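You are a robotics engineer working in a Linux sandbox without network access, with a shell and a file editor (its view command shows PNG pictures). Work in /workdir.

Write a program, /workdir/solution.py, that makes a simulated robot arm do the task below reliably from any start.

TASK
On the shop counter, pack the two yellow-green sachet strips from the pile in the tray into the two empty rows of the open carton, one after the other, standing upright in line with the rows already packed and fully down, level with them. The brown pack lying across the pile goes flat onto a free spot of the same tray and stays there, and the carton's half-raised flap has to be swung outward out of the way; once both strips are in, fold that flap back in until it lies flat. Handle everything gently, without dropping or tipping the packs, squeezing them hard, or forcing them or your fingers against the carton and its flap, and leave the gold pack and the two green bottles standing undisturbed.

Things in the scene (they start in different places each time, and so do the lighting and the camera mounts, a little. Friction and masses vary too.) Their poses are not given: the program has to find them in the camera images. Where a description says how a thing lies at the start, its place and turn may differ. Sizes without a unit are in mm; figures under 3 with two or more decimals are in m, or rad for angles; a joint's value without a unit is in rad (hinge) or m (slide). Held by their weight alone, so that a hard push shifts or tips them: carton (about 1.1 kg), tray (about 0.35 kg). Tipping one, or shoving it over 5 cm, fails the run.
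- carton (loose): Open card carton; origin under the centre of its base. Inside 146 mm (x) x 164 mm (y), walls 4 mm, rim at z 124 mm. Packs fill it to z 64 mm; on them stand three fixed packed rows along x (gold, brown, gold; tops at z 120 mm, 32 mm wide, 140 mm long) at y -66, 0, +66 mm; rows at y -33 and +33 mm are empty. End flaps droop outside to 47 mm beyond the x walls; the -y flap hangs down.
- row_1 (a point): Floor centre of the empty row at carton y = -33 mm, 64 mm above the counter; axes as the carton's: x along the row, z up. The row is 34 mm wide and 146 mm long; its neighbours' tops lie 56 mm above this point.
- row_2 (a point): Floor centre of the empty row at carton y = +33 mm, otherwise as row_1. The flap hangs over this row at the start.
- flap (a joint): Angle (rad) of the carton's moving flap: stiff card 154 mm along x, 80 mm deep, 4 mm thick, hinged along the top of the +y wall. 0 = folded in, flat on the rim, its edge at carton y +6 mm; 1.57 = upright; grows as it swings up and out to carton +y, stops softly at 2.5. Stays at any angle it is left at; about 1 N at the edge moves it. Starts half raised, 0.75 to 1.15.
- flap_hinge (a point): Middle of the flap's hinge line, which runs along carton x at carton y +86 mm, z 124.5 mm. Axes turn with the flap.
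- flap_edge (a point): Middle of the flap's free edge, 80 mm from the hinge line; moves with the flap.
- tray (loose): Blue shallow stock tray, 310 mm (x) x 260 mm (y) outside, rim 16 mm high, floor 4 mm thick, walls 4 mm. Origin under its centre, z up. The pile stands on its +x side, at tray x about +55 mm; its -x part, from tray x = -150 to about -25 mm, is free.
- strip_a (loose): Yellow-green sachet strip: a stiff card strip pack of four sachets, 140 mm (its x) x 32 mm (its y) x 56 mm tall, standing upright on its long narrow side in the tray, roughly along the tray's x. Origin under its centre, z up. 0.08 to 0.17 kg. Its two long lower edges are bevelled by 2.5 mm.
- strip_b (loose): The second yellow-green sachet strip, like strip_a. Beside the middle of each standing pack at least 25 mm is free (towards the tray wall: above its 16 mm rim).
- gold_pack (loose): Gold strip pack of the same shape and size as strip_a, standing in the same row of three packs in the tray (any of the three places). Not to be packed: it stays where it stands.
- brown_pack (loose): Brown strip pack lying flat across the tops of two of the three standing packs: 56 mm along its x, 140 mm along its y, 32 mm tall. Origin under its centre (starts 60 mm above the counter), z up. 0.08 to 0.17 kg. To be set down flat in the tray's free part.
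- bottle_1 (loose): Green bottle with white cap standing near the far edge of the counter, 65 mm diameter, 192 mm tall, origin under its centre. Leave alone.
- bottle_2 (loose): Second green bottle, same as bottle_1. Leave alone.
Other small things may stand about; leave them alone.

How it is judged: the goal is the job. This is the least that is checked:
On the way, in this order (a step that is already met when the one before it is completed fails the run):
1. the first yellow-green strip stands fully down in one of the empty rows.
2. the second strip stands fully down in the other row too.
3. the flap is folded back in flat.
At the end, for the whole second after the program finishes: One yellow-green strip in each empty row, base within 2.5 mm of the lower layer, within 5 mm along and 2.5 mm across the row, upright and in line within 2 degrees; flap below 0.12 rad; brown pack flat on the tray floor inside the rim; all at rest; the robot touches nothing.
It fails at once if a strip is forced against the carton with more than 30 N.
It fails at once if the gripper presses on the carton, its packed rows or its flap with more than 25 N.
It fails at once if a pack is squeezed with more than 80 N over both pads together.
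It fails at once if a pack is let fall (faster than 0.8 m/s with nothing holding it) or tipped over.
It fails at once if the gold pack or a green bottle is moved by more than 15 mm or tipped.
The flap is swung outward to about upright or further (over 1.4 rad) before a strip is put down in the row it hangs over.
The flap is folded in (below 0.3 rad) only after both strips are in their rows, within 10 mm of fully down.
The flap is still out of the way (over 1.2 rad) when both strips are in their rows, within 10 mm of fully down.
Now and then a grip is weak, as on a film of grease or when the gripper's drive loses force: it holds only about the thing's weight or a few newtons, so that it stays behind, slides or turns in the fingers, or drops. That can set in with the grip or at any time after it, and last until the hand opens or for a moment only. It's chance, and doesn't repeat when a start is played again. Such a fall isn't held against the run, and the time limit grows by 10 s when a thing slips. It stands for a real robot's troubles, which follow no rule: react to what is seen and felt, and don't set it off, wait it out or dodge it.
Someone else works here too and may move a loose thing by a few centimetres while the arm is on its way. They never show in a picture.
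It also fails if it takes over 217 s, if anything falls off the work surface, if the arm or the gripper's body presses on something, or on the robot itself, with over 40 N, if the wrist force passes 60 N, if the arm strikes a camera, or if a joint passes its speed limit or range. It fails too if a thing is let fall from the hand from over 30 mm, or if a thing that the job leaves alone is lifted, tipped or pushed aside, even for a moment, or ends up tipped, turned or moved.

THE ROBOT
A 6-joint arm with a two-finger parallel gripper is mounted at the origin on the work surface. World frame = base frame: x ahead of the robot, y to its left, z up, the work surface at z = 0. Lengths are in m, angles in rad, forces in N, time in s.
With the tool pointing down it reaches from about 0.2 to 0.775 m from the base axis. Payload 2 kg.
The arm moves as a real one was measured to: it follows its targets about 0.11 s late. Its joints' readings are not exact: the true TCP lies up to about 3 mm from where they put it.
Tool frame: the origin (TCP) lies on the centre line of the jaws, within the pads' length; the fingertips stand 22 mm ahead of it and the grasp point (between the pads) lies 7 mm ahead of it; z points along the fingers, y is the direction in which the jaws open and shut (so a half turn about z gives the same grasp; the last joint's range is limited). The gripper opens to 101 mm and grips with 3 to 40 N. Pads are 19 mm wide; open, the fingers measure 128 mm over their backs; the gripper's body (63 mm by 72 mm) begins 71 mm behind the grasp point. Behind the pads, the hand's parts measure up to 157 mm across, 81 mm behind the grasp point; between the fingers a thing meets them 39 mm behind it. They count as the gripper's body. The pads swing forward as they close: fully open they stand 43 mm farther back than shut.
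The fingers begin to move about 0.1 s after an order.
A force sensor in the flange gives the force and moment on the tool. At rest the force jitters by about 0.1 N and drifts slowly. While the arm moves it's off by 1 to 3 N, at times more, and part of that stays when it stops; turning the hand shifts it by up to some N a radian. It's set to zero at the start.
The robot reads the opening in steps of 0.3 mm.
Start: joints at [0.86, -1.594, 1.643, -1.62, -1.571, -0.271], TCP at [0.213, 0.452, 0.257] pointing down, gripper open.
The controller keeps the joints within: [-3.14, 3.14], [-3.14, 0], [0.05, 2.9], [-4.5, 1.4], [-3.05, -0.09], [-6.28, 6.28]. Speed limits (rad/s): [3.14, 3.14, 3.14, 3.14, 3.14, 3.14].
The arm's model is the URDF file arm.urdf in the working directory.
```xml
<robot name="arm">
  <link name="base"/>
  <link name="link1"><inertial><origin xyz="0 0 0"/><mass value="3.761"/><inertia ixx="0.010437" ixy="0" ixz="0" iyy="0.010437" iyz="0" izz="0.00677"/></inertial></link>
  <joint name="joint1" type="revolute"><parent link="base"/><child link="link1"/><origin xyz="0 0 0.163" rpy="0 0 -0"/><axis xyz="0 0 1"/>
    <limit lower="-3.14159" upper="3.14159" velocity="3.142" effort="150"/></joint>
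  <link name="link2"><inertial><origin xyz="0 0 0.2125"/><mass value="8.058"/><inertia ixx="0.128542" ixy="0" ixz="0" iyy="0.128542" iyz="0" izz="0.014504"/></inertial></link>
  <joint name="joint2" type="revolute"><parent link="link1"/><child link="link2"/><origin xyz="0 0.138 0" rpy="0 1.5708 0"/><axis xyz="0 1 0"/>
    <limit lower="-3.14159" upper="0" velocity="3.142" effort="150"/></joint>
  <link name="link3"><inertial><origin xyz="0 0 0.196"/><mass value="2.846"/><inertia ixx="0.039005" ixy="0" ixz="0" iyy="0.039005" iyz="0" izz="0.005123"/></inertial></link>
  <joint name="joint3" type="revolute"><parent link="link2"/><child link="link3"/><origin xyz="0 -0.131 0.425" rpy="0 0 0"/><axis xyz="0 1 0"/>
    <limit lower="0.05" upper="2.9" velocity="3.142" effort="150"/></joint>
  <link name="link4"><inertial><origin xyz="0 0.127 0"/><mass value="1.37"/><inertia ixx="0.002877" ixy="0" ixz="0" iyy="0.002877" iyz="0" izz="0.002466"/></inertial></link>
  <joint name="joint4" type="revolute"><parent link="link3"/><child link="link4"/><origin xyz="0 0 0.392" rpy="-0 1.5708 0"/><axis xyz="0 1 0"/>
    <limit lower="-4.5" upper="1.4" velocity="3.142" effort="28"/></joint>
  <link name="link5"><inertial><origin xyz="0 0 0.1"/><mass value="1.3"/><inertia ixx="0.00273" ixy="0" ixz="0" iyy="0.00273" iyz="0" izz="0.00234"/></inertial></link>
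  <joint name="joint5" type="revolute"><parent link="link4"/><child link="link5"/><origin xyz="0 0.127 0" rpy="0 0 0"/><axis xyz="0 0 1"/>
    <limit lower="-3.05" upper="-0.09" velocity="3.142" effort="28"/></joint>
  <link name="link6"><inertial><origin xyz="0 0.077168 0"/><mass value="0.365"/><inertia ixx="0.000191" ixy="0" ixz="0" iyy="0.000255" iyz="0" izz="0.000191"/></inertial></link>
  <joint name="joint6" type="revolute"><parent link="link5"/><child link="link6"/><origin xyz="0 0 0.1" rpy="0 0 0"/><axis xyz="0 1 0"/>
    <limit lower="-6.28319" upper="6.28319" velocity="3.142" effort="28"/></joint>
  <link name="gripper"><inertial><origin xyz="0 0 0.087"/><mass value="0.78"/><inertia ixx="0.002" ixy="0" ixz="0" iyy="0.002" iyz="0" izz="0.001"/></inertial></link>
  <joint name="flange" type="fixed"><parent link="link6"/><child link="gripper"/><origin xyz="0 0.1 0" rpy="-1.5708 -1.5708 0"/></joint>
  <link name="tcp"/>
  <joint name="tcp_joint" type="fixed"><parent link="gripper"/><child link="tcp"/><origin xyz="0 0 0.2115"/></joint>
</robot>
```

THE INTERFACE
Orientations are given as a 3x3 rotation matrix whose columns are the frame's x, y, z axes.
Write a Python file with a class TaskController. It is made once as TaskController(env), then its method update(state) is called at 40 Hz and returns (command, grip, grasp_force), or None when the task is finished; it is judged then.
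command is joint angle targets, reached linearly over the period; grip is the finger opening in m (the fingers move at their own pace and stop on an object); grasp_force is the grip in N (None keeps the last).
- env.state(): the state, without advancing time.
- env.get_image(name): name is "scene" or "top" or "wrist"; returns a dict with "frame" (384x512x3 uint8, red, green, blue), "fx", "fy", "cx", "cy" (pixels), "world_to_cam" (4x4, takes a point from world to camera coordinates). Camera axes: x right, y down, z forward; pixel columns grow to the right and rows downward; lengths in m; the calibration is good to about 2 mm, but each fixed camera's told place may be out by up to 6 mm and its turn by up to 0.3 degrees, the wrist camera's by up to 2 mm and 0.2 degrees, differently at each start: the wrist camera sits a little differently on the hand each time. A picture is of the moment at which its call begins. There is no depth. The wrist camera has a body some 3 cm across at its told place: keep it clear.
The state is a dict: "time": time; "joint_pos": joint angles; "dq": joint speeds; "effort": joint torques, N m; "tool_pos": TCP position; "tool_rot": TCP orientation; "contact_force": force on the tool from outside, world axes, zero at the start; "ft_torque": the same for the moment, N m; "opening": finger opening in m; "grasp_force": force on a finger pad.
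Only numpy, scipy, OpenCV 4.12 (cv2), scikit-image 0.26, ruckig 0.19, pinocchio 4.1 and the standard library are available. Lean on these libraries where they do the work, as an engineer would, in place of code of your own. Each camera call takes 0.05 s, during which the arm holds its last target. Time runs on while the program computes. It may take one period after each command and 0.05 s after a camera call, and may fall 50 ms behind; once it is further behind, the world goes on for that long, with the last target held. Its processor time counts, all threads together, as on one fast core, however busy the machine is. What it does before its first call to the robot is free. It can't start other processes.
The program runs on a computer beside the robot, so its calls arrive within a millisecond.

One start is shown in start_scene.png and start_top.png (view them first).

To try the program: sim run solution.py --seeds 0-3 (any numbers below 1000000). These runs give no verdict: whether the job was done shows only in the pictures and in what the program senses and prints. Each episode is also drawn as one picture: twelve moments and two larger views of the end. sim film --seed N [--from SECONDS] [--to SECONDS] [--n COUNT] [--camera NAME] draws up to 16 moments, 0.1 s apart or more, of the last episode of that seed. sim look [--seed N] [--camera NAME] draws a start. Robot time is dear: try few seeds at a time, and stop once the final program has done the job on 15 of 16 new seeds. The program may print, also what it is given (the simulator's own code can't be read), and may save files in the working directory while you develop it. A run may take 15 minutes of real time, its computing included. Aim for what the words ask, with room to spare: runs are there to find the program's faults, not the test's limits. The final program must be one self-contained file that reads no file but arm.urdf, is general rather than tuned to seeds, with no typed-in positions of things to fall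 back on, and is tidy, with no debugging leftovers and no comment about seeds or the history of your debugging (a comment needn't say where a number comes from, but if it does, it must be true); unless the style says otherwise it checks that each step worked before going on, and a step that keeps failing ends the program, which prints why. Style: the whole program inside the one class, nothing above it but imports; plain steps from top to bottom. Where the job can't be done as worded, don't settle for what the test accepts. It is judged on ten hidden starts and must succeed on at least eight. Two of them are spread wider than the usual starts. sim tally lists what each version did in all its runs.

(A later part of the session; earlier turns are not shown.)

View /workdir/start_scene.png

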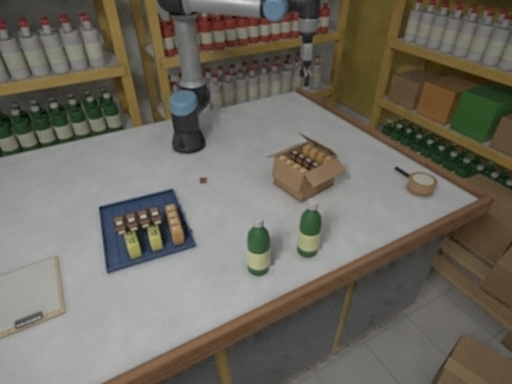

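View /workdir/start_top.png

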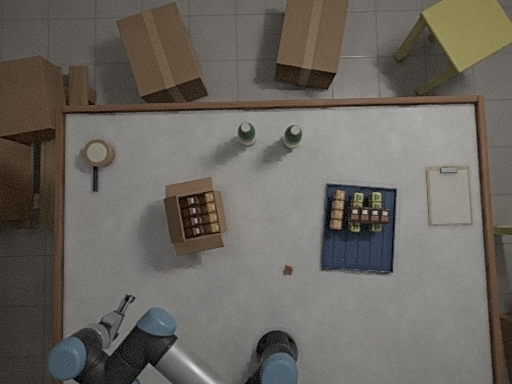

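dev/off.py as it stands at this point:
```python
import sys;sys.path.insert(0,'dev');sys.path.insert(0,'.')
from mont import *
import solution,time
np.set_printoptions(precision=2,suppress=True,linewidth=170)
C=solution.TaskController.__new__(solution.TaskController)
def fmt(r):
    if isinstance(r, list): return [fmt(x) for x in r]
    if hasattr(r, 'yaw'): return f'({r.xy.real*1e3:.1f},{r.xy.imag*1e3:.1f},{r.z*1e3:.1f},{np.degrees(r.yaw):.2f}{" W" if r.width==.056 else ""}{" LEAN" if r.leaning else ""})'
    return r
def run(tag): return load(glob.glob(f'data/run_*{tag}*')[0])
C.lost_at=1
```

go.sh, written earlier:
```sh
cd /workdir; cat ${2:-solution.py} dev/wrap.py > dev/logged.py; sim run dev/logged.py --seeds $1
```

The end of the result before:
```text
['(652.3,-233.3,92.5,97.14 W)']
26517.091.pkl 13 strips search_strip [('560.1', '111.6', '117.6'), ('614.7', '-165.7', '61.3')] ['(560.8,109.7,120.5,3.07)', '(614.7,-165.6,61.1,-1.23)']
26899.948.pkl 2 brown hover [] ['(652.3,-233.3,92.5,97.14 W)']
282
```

```bash
cd /workdir; md5sum solution.py; sh dev/go.sh 400-407 | grep -v drawn | tee /tmp/f3; python dev/check.py /tmp/f3 | cut -d'[' -f1,2
```

```bash
cd /workdir; sim run solution.py --seeds 408-415 | tee /tmp/f4; python - <<'E'
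import re,cv2,numpy as np
ims=[]
for s,f in re.findall(r'seed (\d+) drawn, picture: (\S+)',open('/tmp/f4').read()):
    im=cv2.resize(cv2.imread(f)[675:],None,fx=.75,fy=.75); cv2.putText(im,s,(90,30),0,1,(0,0,255),2); ims.append(im)
cv2.imwrite('pics/m1.png',np.vstack([np.hstack(ims[i:i+2]) for i in range(0,len(ims)-1,2)]))
E
```

View /workdir/pics/m.png

View /workdir/pics/m1.png

```text
b314e7adaac7c84bc690dd091ad3b3ef  solution.py
seed 400: ran (97.15 s, 0.82 s of it while the program computed)
  peaks (forces smoothed over 0.04 s; joint_speed as a share of its limit): {'wrist_N': 5.63, 'joint_speed': 0.53}
  printed:
    Done at 95.6 s
    log 27137.344
seed 401: ran (98.08 s, 0.96 s of it while the program computed)
  peaks (forces smoothed over 0.04 s; joint_speed as a share of its limit): {'wrist_N': 5.28, 'joint_speed': 0.52}; upsets: ['carton was moved 19 mm at 28.0 s']
  printed:
    Done at 96.6 s
    log 27122.632
seed 402: ran (108.43 s, 1.18 s of it while the program computed)
  peaks (forces smoothed over 0.04 s; joint_speed as a share of its limit): {'wrist_N': 4.04, 'joint_speed': 0.52}; upsets: ['carton was moved 20 mm at 24.8 s']
  printed:
    43.3 s, packing the first strip: the pack slipped out of the fingers
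    Done at 106.9 s
    log 27157.537
seed 403: ran (98.75 s, 0.23 s of it while the program computed)
  peaks (forces smoothed over 0.04 s; joint_speed as a share of its limit): {'wrist_N': 4.91, 'joint_speed': 0.54}; upsets: ['carton was moved 28 mm at 26.1 s']
  printed:
    Done at 97.3 s
    log 27131.096
seed 404: ran (99.39 s, 0.62 s of it while the program computed)
  peaks (forces smoothed over 0.04 s; joint_speed as a share of its limit): {'wrist_N': 4.63, 'joint_speed': 0.53}; upsets: ['carton was moved 27 mm at 27.4 s']
  printed:
    Done at 97.8 s
    log 27262.185
seed 405: ran (95.96 s, 0.48 s of it while the program computed)
  peaks (forces smoothed over 0.04 s; joint_speed as a share of its limit): {'wrist_N': 4.25, 'joint_speed': 0.52}
  printed:
    Done at 94.5 s
    log 27263.549
seed 406: ran (98.67 s, 0.72 s of it while the program computed)
  peaks (forces smoothed over 0.04 s; joint_speed as a share of its limit): {'wrist_N': 5.38, 'joint_speed': 0.52}
  printed:
    Done at 97.1 s
    log 27262.829
seed 407: ran (94.96 s, 0.56 s of it while the program computed)
  peaks (forces smoothed over 0.04 s; joint_speed as a share of its limit): {'wrist_N': 4.98, 'joint_speed': 0.52}
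  printed:
    Done at 93.4 s
    log 27290.916
8 run
400 strips ['(0.7,33.3,-0.0,0.12)', '(0.7,-32.9,0.1,-0.06)'] flap 1.04 2.0 0.01 cartonmove 0.1 gold 0.1(3) F pick 1.1 ins 0.9 flap 2.3 grip 23 
401 strips ['(0.5,-32.8,0.1,0.03)', '(0.8,33.0,-0.3,-0.05)'] flap 0.86 2.03 0.01 cartonmove 0.1 gold 1.0(4) F pick 1.2 ins 1.0 flap 2.6 grip 20 
402 strips ['(0.2,-32.9,1.0,0.12)', '(0.7,33.2,0.4,-0.06)'] flap 1.09 2.03 0.04 cartonmove 0.1 gold 3.3(5) F pick 1.0 ins 0.7 flap 2.4 grip 20 
403 strips ['(1.7,-33.0,-0.6,0.09)', '(2.2,33.1,-0.1,-0.05)'] flap 1.1 2.01 0.04 cartonmove 0.1 gold 0.2(3) F pick 1.1 ins 0.7 flap 2.6 grip 24 
404 strips ['(2.0,-33.3,0.1,-0.09)', '(2.0,32.8,-0.1,-0.18)'] flap 0.76 1.99 0.01 cartonmove 0.1 gold 0.2(4) F pick 1.1 ins 1.4 flap 2.5 grip 20 
405 strips ['(1.5,-33.0,0.9,0.28)', '(1.1,33.0,0.4,0.21)'] flap 1.01 2.01 0.01 cartonmove 0.1 gold 0.1(4) F pick 0.9 ins 1.0 flap 2.4 grip 20 
406 strips ['(0.4,33.0,-0.5,-0.03)', '(0.6,-33.2,-0.4,0.03)'] flap 1.0 2.02 0.04 cartonmove 0.1 gold 0.1(3) F pick 0.9 ins 1.9 flap 2.6 grip 20 
407 strips ['(0.6,-33.0,0.3,0.05)', '(1.5,33.1,-0.4,-0.10)'] flap 1.08 2.02 0.04 cartonmove 0.1 gold 0.2(3) F pick 1.1 ins 0.9 flap 2.6 grip 20
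```

```text
seed 408: ran (97.24 s, 0.72 s of it while the program computed)
  peaks (forces smoothed over 0.04 s; joint_speed as a share of its limit): {'wrist_N': 3.88, 'joint_speed': 0.53}; upsets: ['carton was moved 26 mm at 23.9 s']
  printed:
    Done at 95.8 s
seed 409: ran (108.08 s, 0.53 s of it while the program computed)
  peaks (forces smoothed over 0.04 s; joint_speed as a share of its limit): {'wrist_N': 8.54, 'joint_speed': 0.51}
  printed:
    12.1 s, laying the brown pack aside: the pack slipped out of the fingers
    Done at 106.7 s
seed 410: ran (93.97 s, 0.52 s of it while the program computed)
  peaks (forces smoothed over 0.04 s; joint_speed as a share of its limit): {'wrist_N': 4.8, 'joint_speed': 0.52}
  printed:
    Done at 92.6 s
seed 411: ran (98.91 s, 0.33 s of it while the program computed)
  peaks (forces smoothed over 0.04 s; joint_speed as a share of its limit): {'wrist_N': 4.43, 'joint_speed': 0.53}; upsets: ['carton was moved 29 mm at 26.3 s']
  printed:
    Done at 97.6 s
seed 412: ran (97.96 s, 0.38 s of it while the program computed)
  peaks (forces smoothed over 0.04 s; joint_speed as a share of its limit): {'wrist_N': 5.01, 'joint_speed': 0.52}
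  printed:
    Done at 96.6 s
seed 413: ran (118.87 s, 0.39 s of it while the program computed)
  peaks (forces smoothed over 0.04 s; joint_speed as a share of its limit): {'wrist_N': 8.58, 'joint_speed': 0.52}; upsets: ['carton was moved 29 mm at 27.4 s']
  printed:
    27.8 s, opening the flap: the fingers met something
    48.4 s, packing the first strip: the pack slipped out of the fingers
    Done at 117.5 s
seed 414: ran (106.87 s, 0.72 s of it while the program computed)
  peaks (forces smoothed over 0.04 s; joint_speed as a share of its limit): {'wrist_N': 5.7, 'joint_speed': 0.53}
  printed:
    42.2 s, packing the first strip: the pack slipped out of the fingers
    Done at 105.4 s
seed 415: ran (96.82 s, 0.38 s of it while the program computed)
  peaks (forces smoothed over 0.04 s; joint_speed as a share of its limit): {'wrist_N': 4.15, 'joint_speed': 0.52}
  printed:
    Done at 95.5 s
seed 408 drawn, picture: /workdir/pics/film_79_408.png
seed 409 drawn, picture: /workdir/pics/film_79_409.png
seed 410 drawn, picture: /workdir/pics/film_79_410.png
seed 411 drawn, picture: /workdir/pics/film_79_411.png
seed 412 drawn, picture: /workdir/pics/film_79_412.png
seed 413 drawn, picture: /workdir/pics/film_79_413.png
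seed 414 drawn, picture: /workdir/pics/film_79_414.png
seed 415 drawn, picture: /workdir/pics/film_79_415.png
8 run
```

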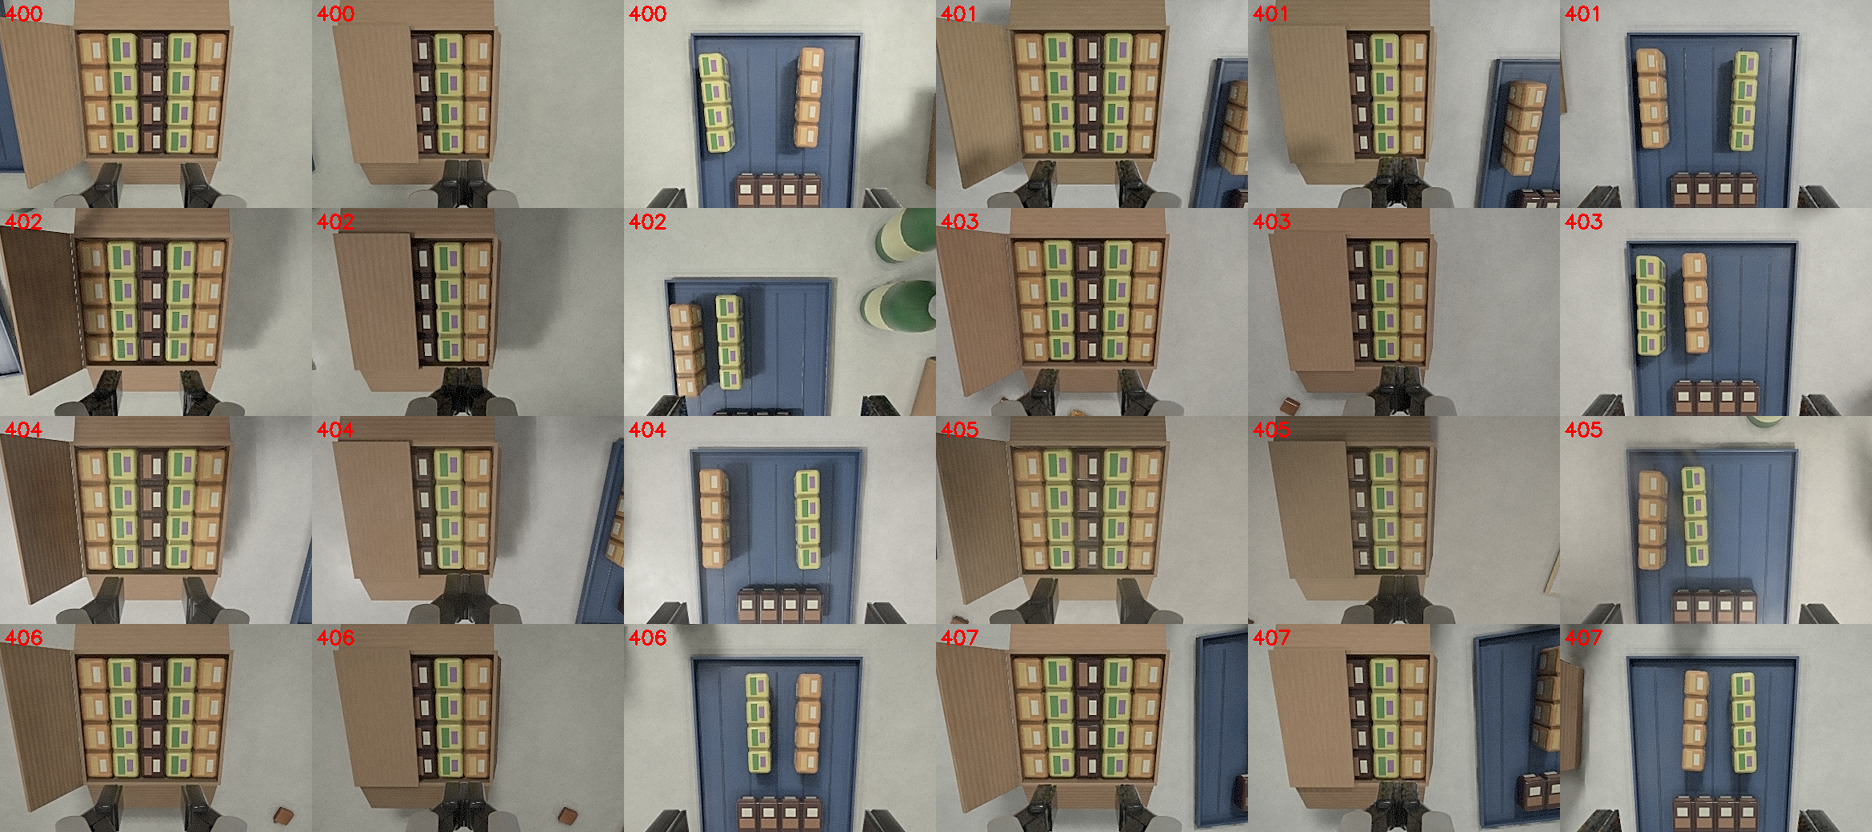

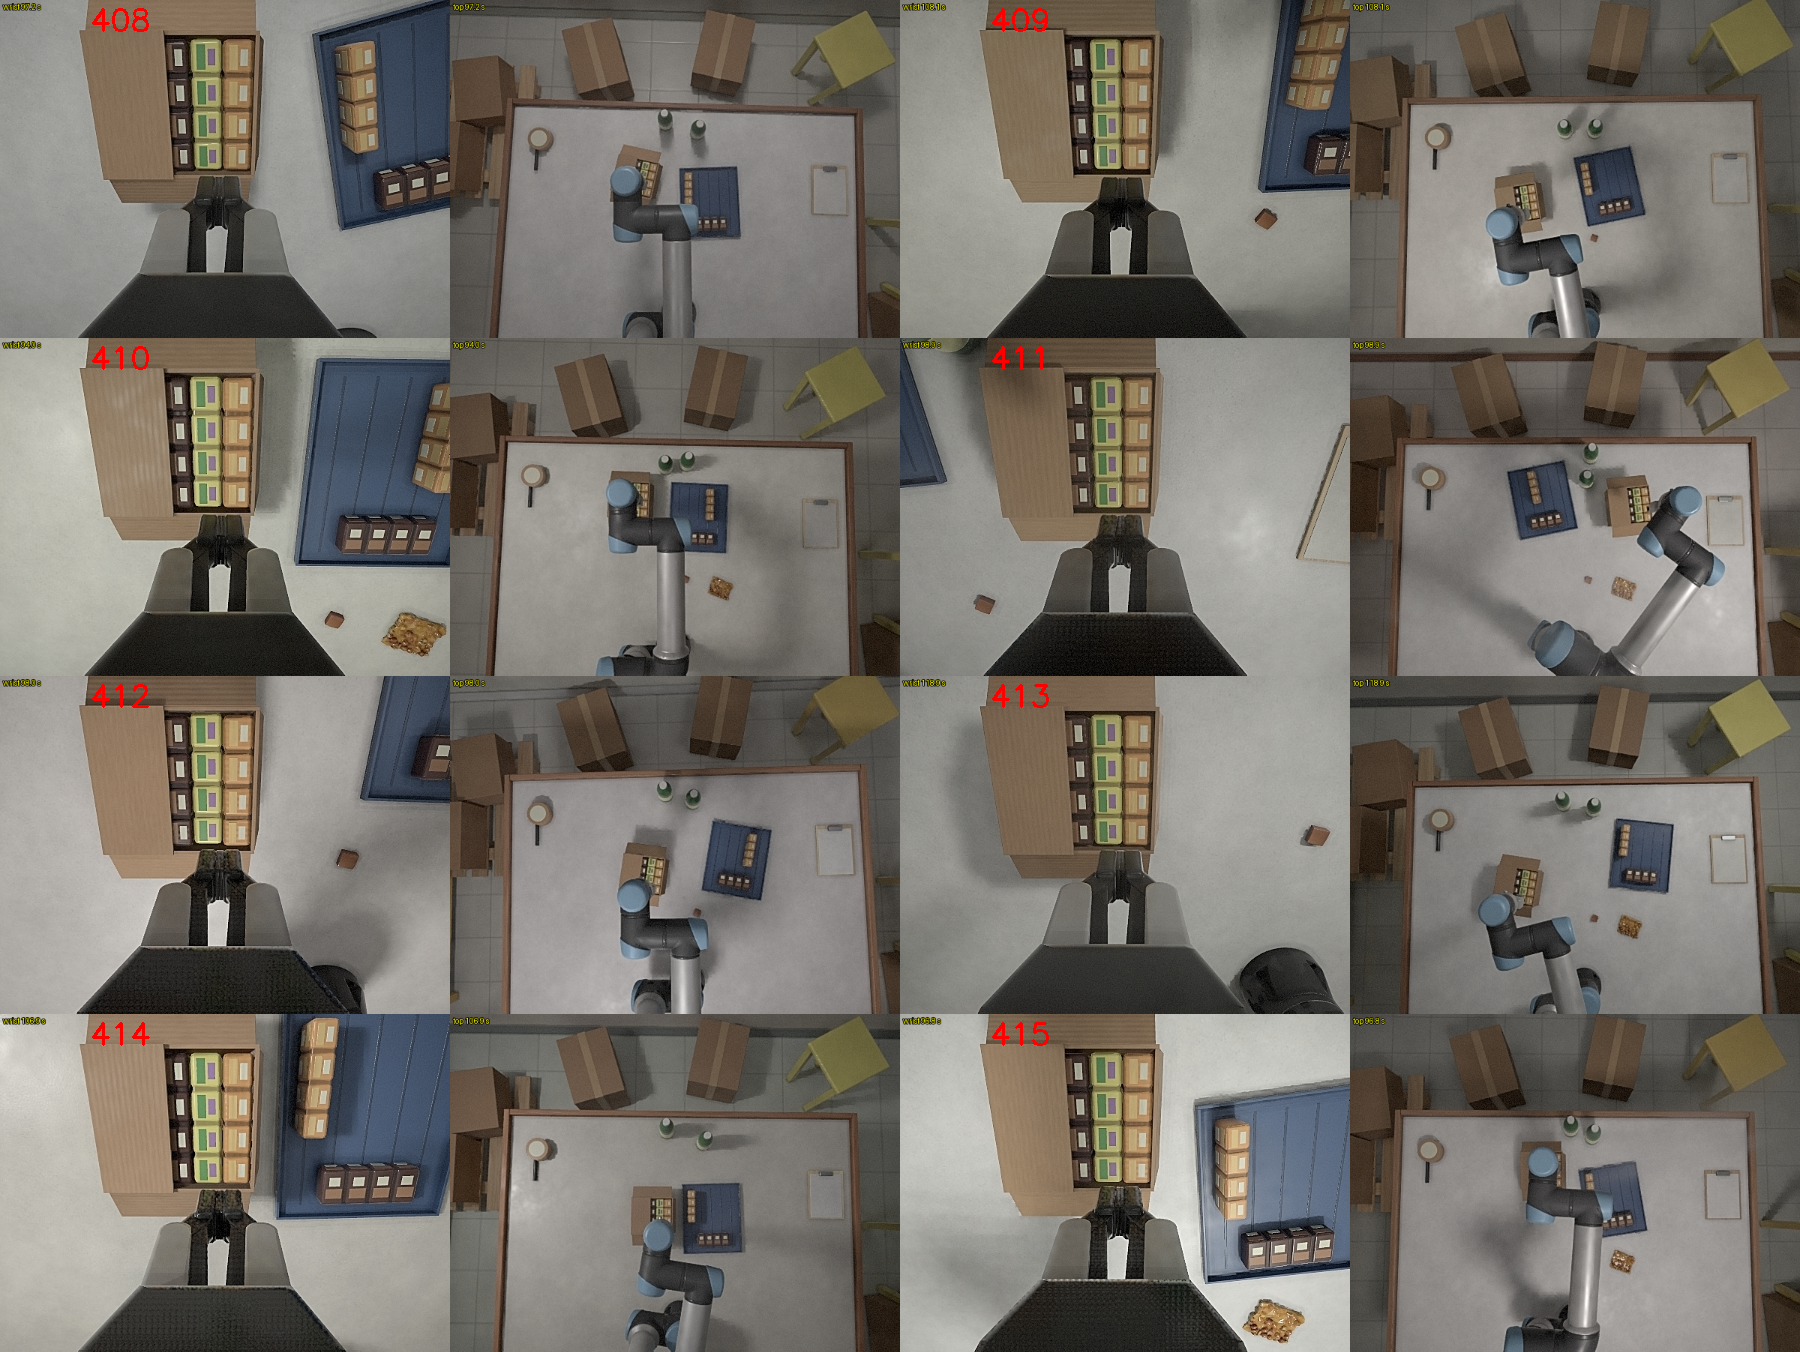

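```bash
cd /workdir; a=$(sim film --seed 413 --from 26.8 --to 30 --n 8 --camera wrist | cut -d' ' -f2); b=$(sim film --seed 409 --from 10.6 --to 13.5 --n 8 --camera wrist| cut -d' ' -f2); python - $a $b <<'E'
import sys;sys.path.insert(0,'dev')
from off import *
ims=[cv2.imread(f) for f in sys.argv[1:]]; w=min(i.shape[1] for i in ims); cv2.imwrite('pics/m.png',np.vstack([i[:,:w] for i in ims]))
C.lost_at=None
for p in run('27157.537')['pics']:
    if p['where'][1] in('view_tray','search_strip'):
        print(round(p['state']['time'],1),p['state']['tool_pos']*1e3,[fmt(C.fit(p,C.SACHETS,r[np.argsort(r.real)],.06)) for r in C.rows(C.labels(p,'white',.06,.0083,.3),.04) if not C.on_brown(p,r,.06)])
E
md5sum solution.py; sim tally | tail -12; grep -n -i -E 'seed|debug|pickle' solution.py
```

View /workdir/pics/m.png

```text
3.8 [598.77 115.43 279.99] ['(643.0,202.1,59.0,7.34)']
23.4 [604.84 110.61 280.01] ['(642.7,202.5,58.2,7.33)']
35.9 [604.77 110.94 280.  ] ['(642.8,202.1,59.8,7.38)']
48.6 [676.59  57.68 279.99] ['(641.3,204.9,52.7,7.12)']
72.7 [664.56  72.66 279.98] ['(642.5,202.2,59.4,7.24)']
b314e7adaac7c84bc690dd091ad3b3ef  solution.py
version 7, dev/logged.py: 4 runs, on seeds 1-4; peak wrist force 5 N, highest fall 3 mm, largest shift of a thing to be left alone 0 mm
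version 8, dev/logged.py: 8 runs, on seeds 5-12; peak wrist force 10 N, highest fall 4 mm, largest shift of a thing to be left alone 0 mm
version 9, dev/logged.py: 4 runs, on seeds 8-11; peak wrist force 28 N, highest fall 168 mm, largest shift of a thing to be left alone 27 mm
version 10, dev/logged.py: 4 runs, on seeds 10-13; peak wrist force 5 N, highest fall 117 mm, largest shift of a thing to be left alone 0 mm
version 11, dev/logged.py: 2 runs, on seeds 10,13; peak wrist force 44 N, highest fall 67 mm, largest shift of a thing to be left alone 0 mm
version 12, dev/logged.py: 2 runs, on seeds 10,13; peak wrist force 6 N, highest fall 77 mm, largest shift of a thing to be left alone 0 mm
version 13, dev/logged.py: 6 runs, on seeds 14-19; peak wrist force 5 N, highest fall 59 mm, largest shift of a thing to be left alone 1 mm
version 14, dev/logged.py: 3 runs, on seeds 14,18-19; peak wrist force 4 N, highest fall 15 mm, largest shift of a thing to be left alone 0 mm
version 15, dev/logged.py: 8 runs, on seeds 111,116,125,131,137,200-202; peak wrist force 6 N, highest fall 6 mm, largest shift of a thing to be left alone 0 mm
version 16, dev/logged.py: 8 runs, on seeds 300-307; peak wrist force 8 N, highest fall 5 mm, largest shift of a thing to be left alone 0 mm
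version 17, dev/logged.py: 8 runs, on seeds 400-407; peak wrist force 6 N, highest fall 3 mm, largest shift of a thing to be left alone 0 mm
version 18, solution.py as it stands: 8 runs, on seeds 408-415; peak wrist force 9 N, highest fall 4 mm, largest shift of a thing to be left alone 0 mm
```

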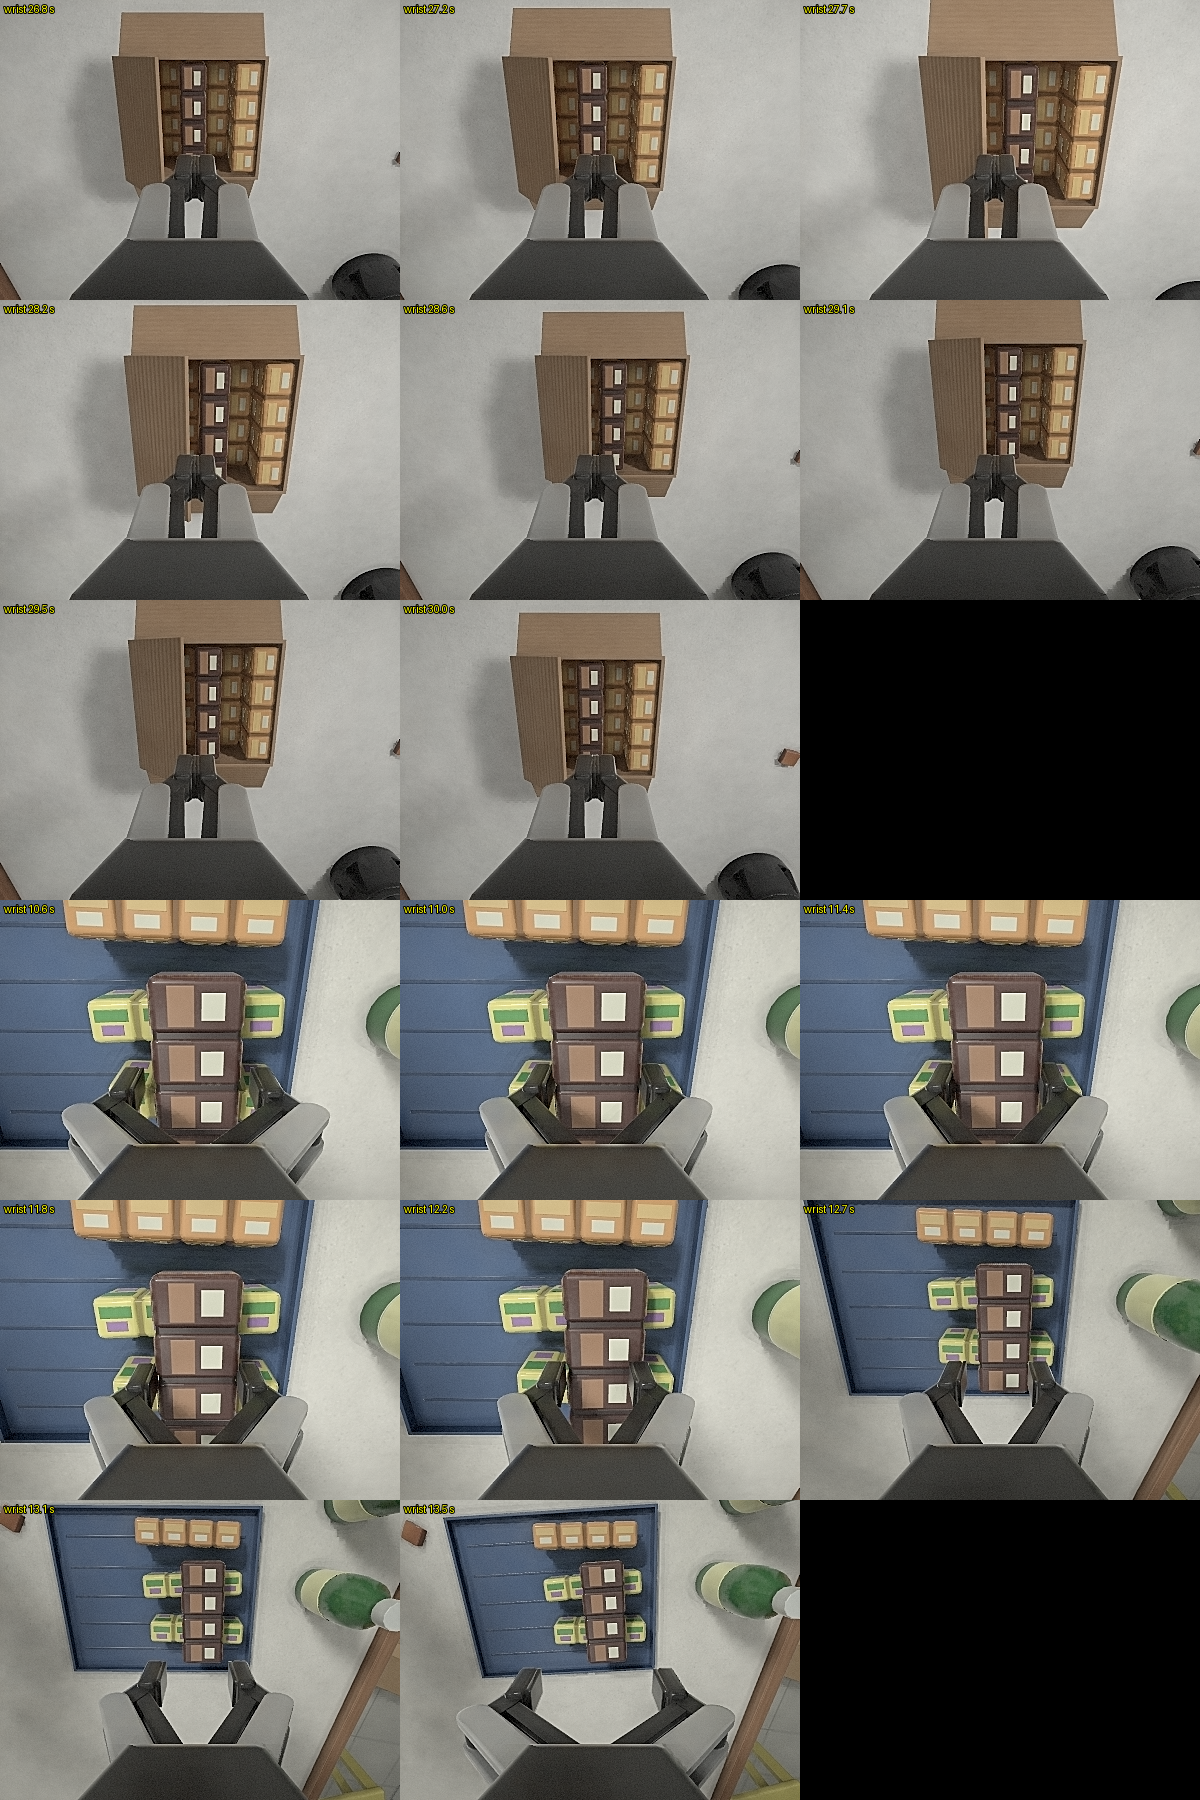

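```bash
cd /workdir && md5sum solution.py && python3 -m py_compile solution.py && echo compiles && sim tally | tail -60
```

```text
b314e7adaac7c84bc690dd091ad3b3ef  solution.py
compiles
versions 1-6: 14 runs
version 7, dev/logged.py: 4 runs, on seeds 1-4; peak wrist force 5 N, highest fall 3 mm, largest shift of a thing to be left alone 0 mm
version 8, dev/logged.py: 8 runs, on seeds 5-12; peak wrist force 10 N, highest fall 4 mm, largest shift of a thing to be left alone 0 mm
version 9, dev/logged.py: 4 runs, on seeds 8-11; peak wrist force 28 N, highest fall 168 mm, largest shift of a thing to be left alone 27 mm
version 10, dev/logged.py: 4 runs, on seeds 10-13; peak wrist force 5 N, highest fall 117 mm, largest shift of a thing to be left alone 0 mm
version 11, dev/logged.py: 2 runs, on seeds 10,13; peak wrist force 44 N, highest fall 67 mm, largest shift of a thing to be left alone 0 mm
version 12, dev/logged.py: 2 runs, on seeds 10,13; peak wrist force 6 N, highest fall 77 mm, largest shift of a thing to be left alone 0 mm
version 13, dev/logged.py: 6 runs, on seeds 14-19; peak wrist force 5 N, highest fall 59 mm, largest shift of a thing to be left alone 1 mm
version 14, dev/logged.py: 3 runs, on seeds 14,18-19; peak wrist force 4 N, highest fall 15 mm, largest shift of a thing to be left alone 0 mm
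version 15, dev/logged.py: 8 runs, on seeds 111,116,125,131,137,200-202; peak wrist force 6 N, highest fall 6 mm, largest shift of a thing to be left alone 0 mm
version 16, dev/logged.py: 8 runs, on seeds 300-307; peak wrist force 8 N, highest fall 5 mm, largest shift of a thing to be left alone 0 mm
version 17, dev/logged.py: 8 runs, on seeds 400-407; peak wrist force 6 N, highest fall 3 mm, largest shift of a thing to be left alone 0 mm
version 18, solution.py as it stands: 8 runs, on seeds 408-415; peak wrist force 9 N, highest fall 4 mm, largest shift of a thing to be left alone 0 mm
```

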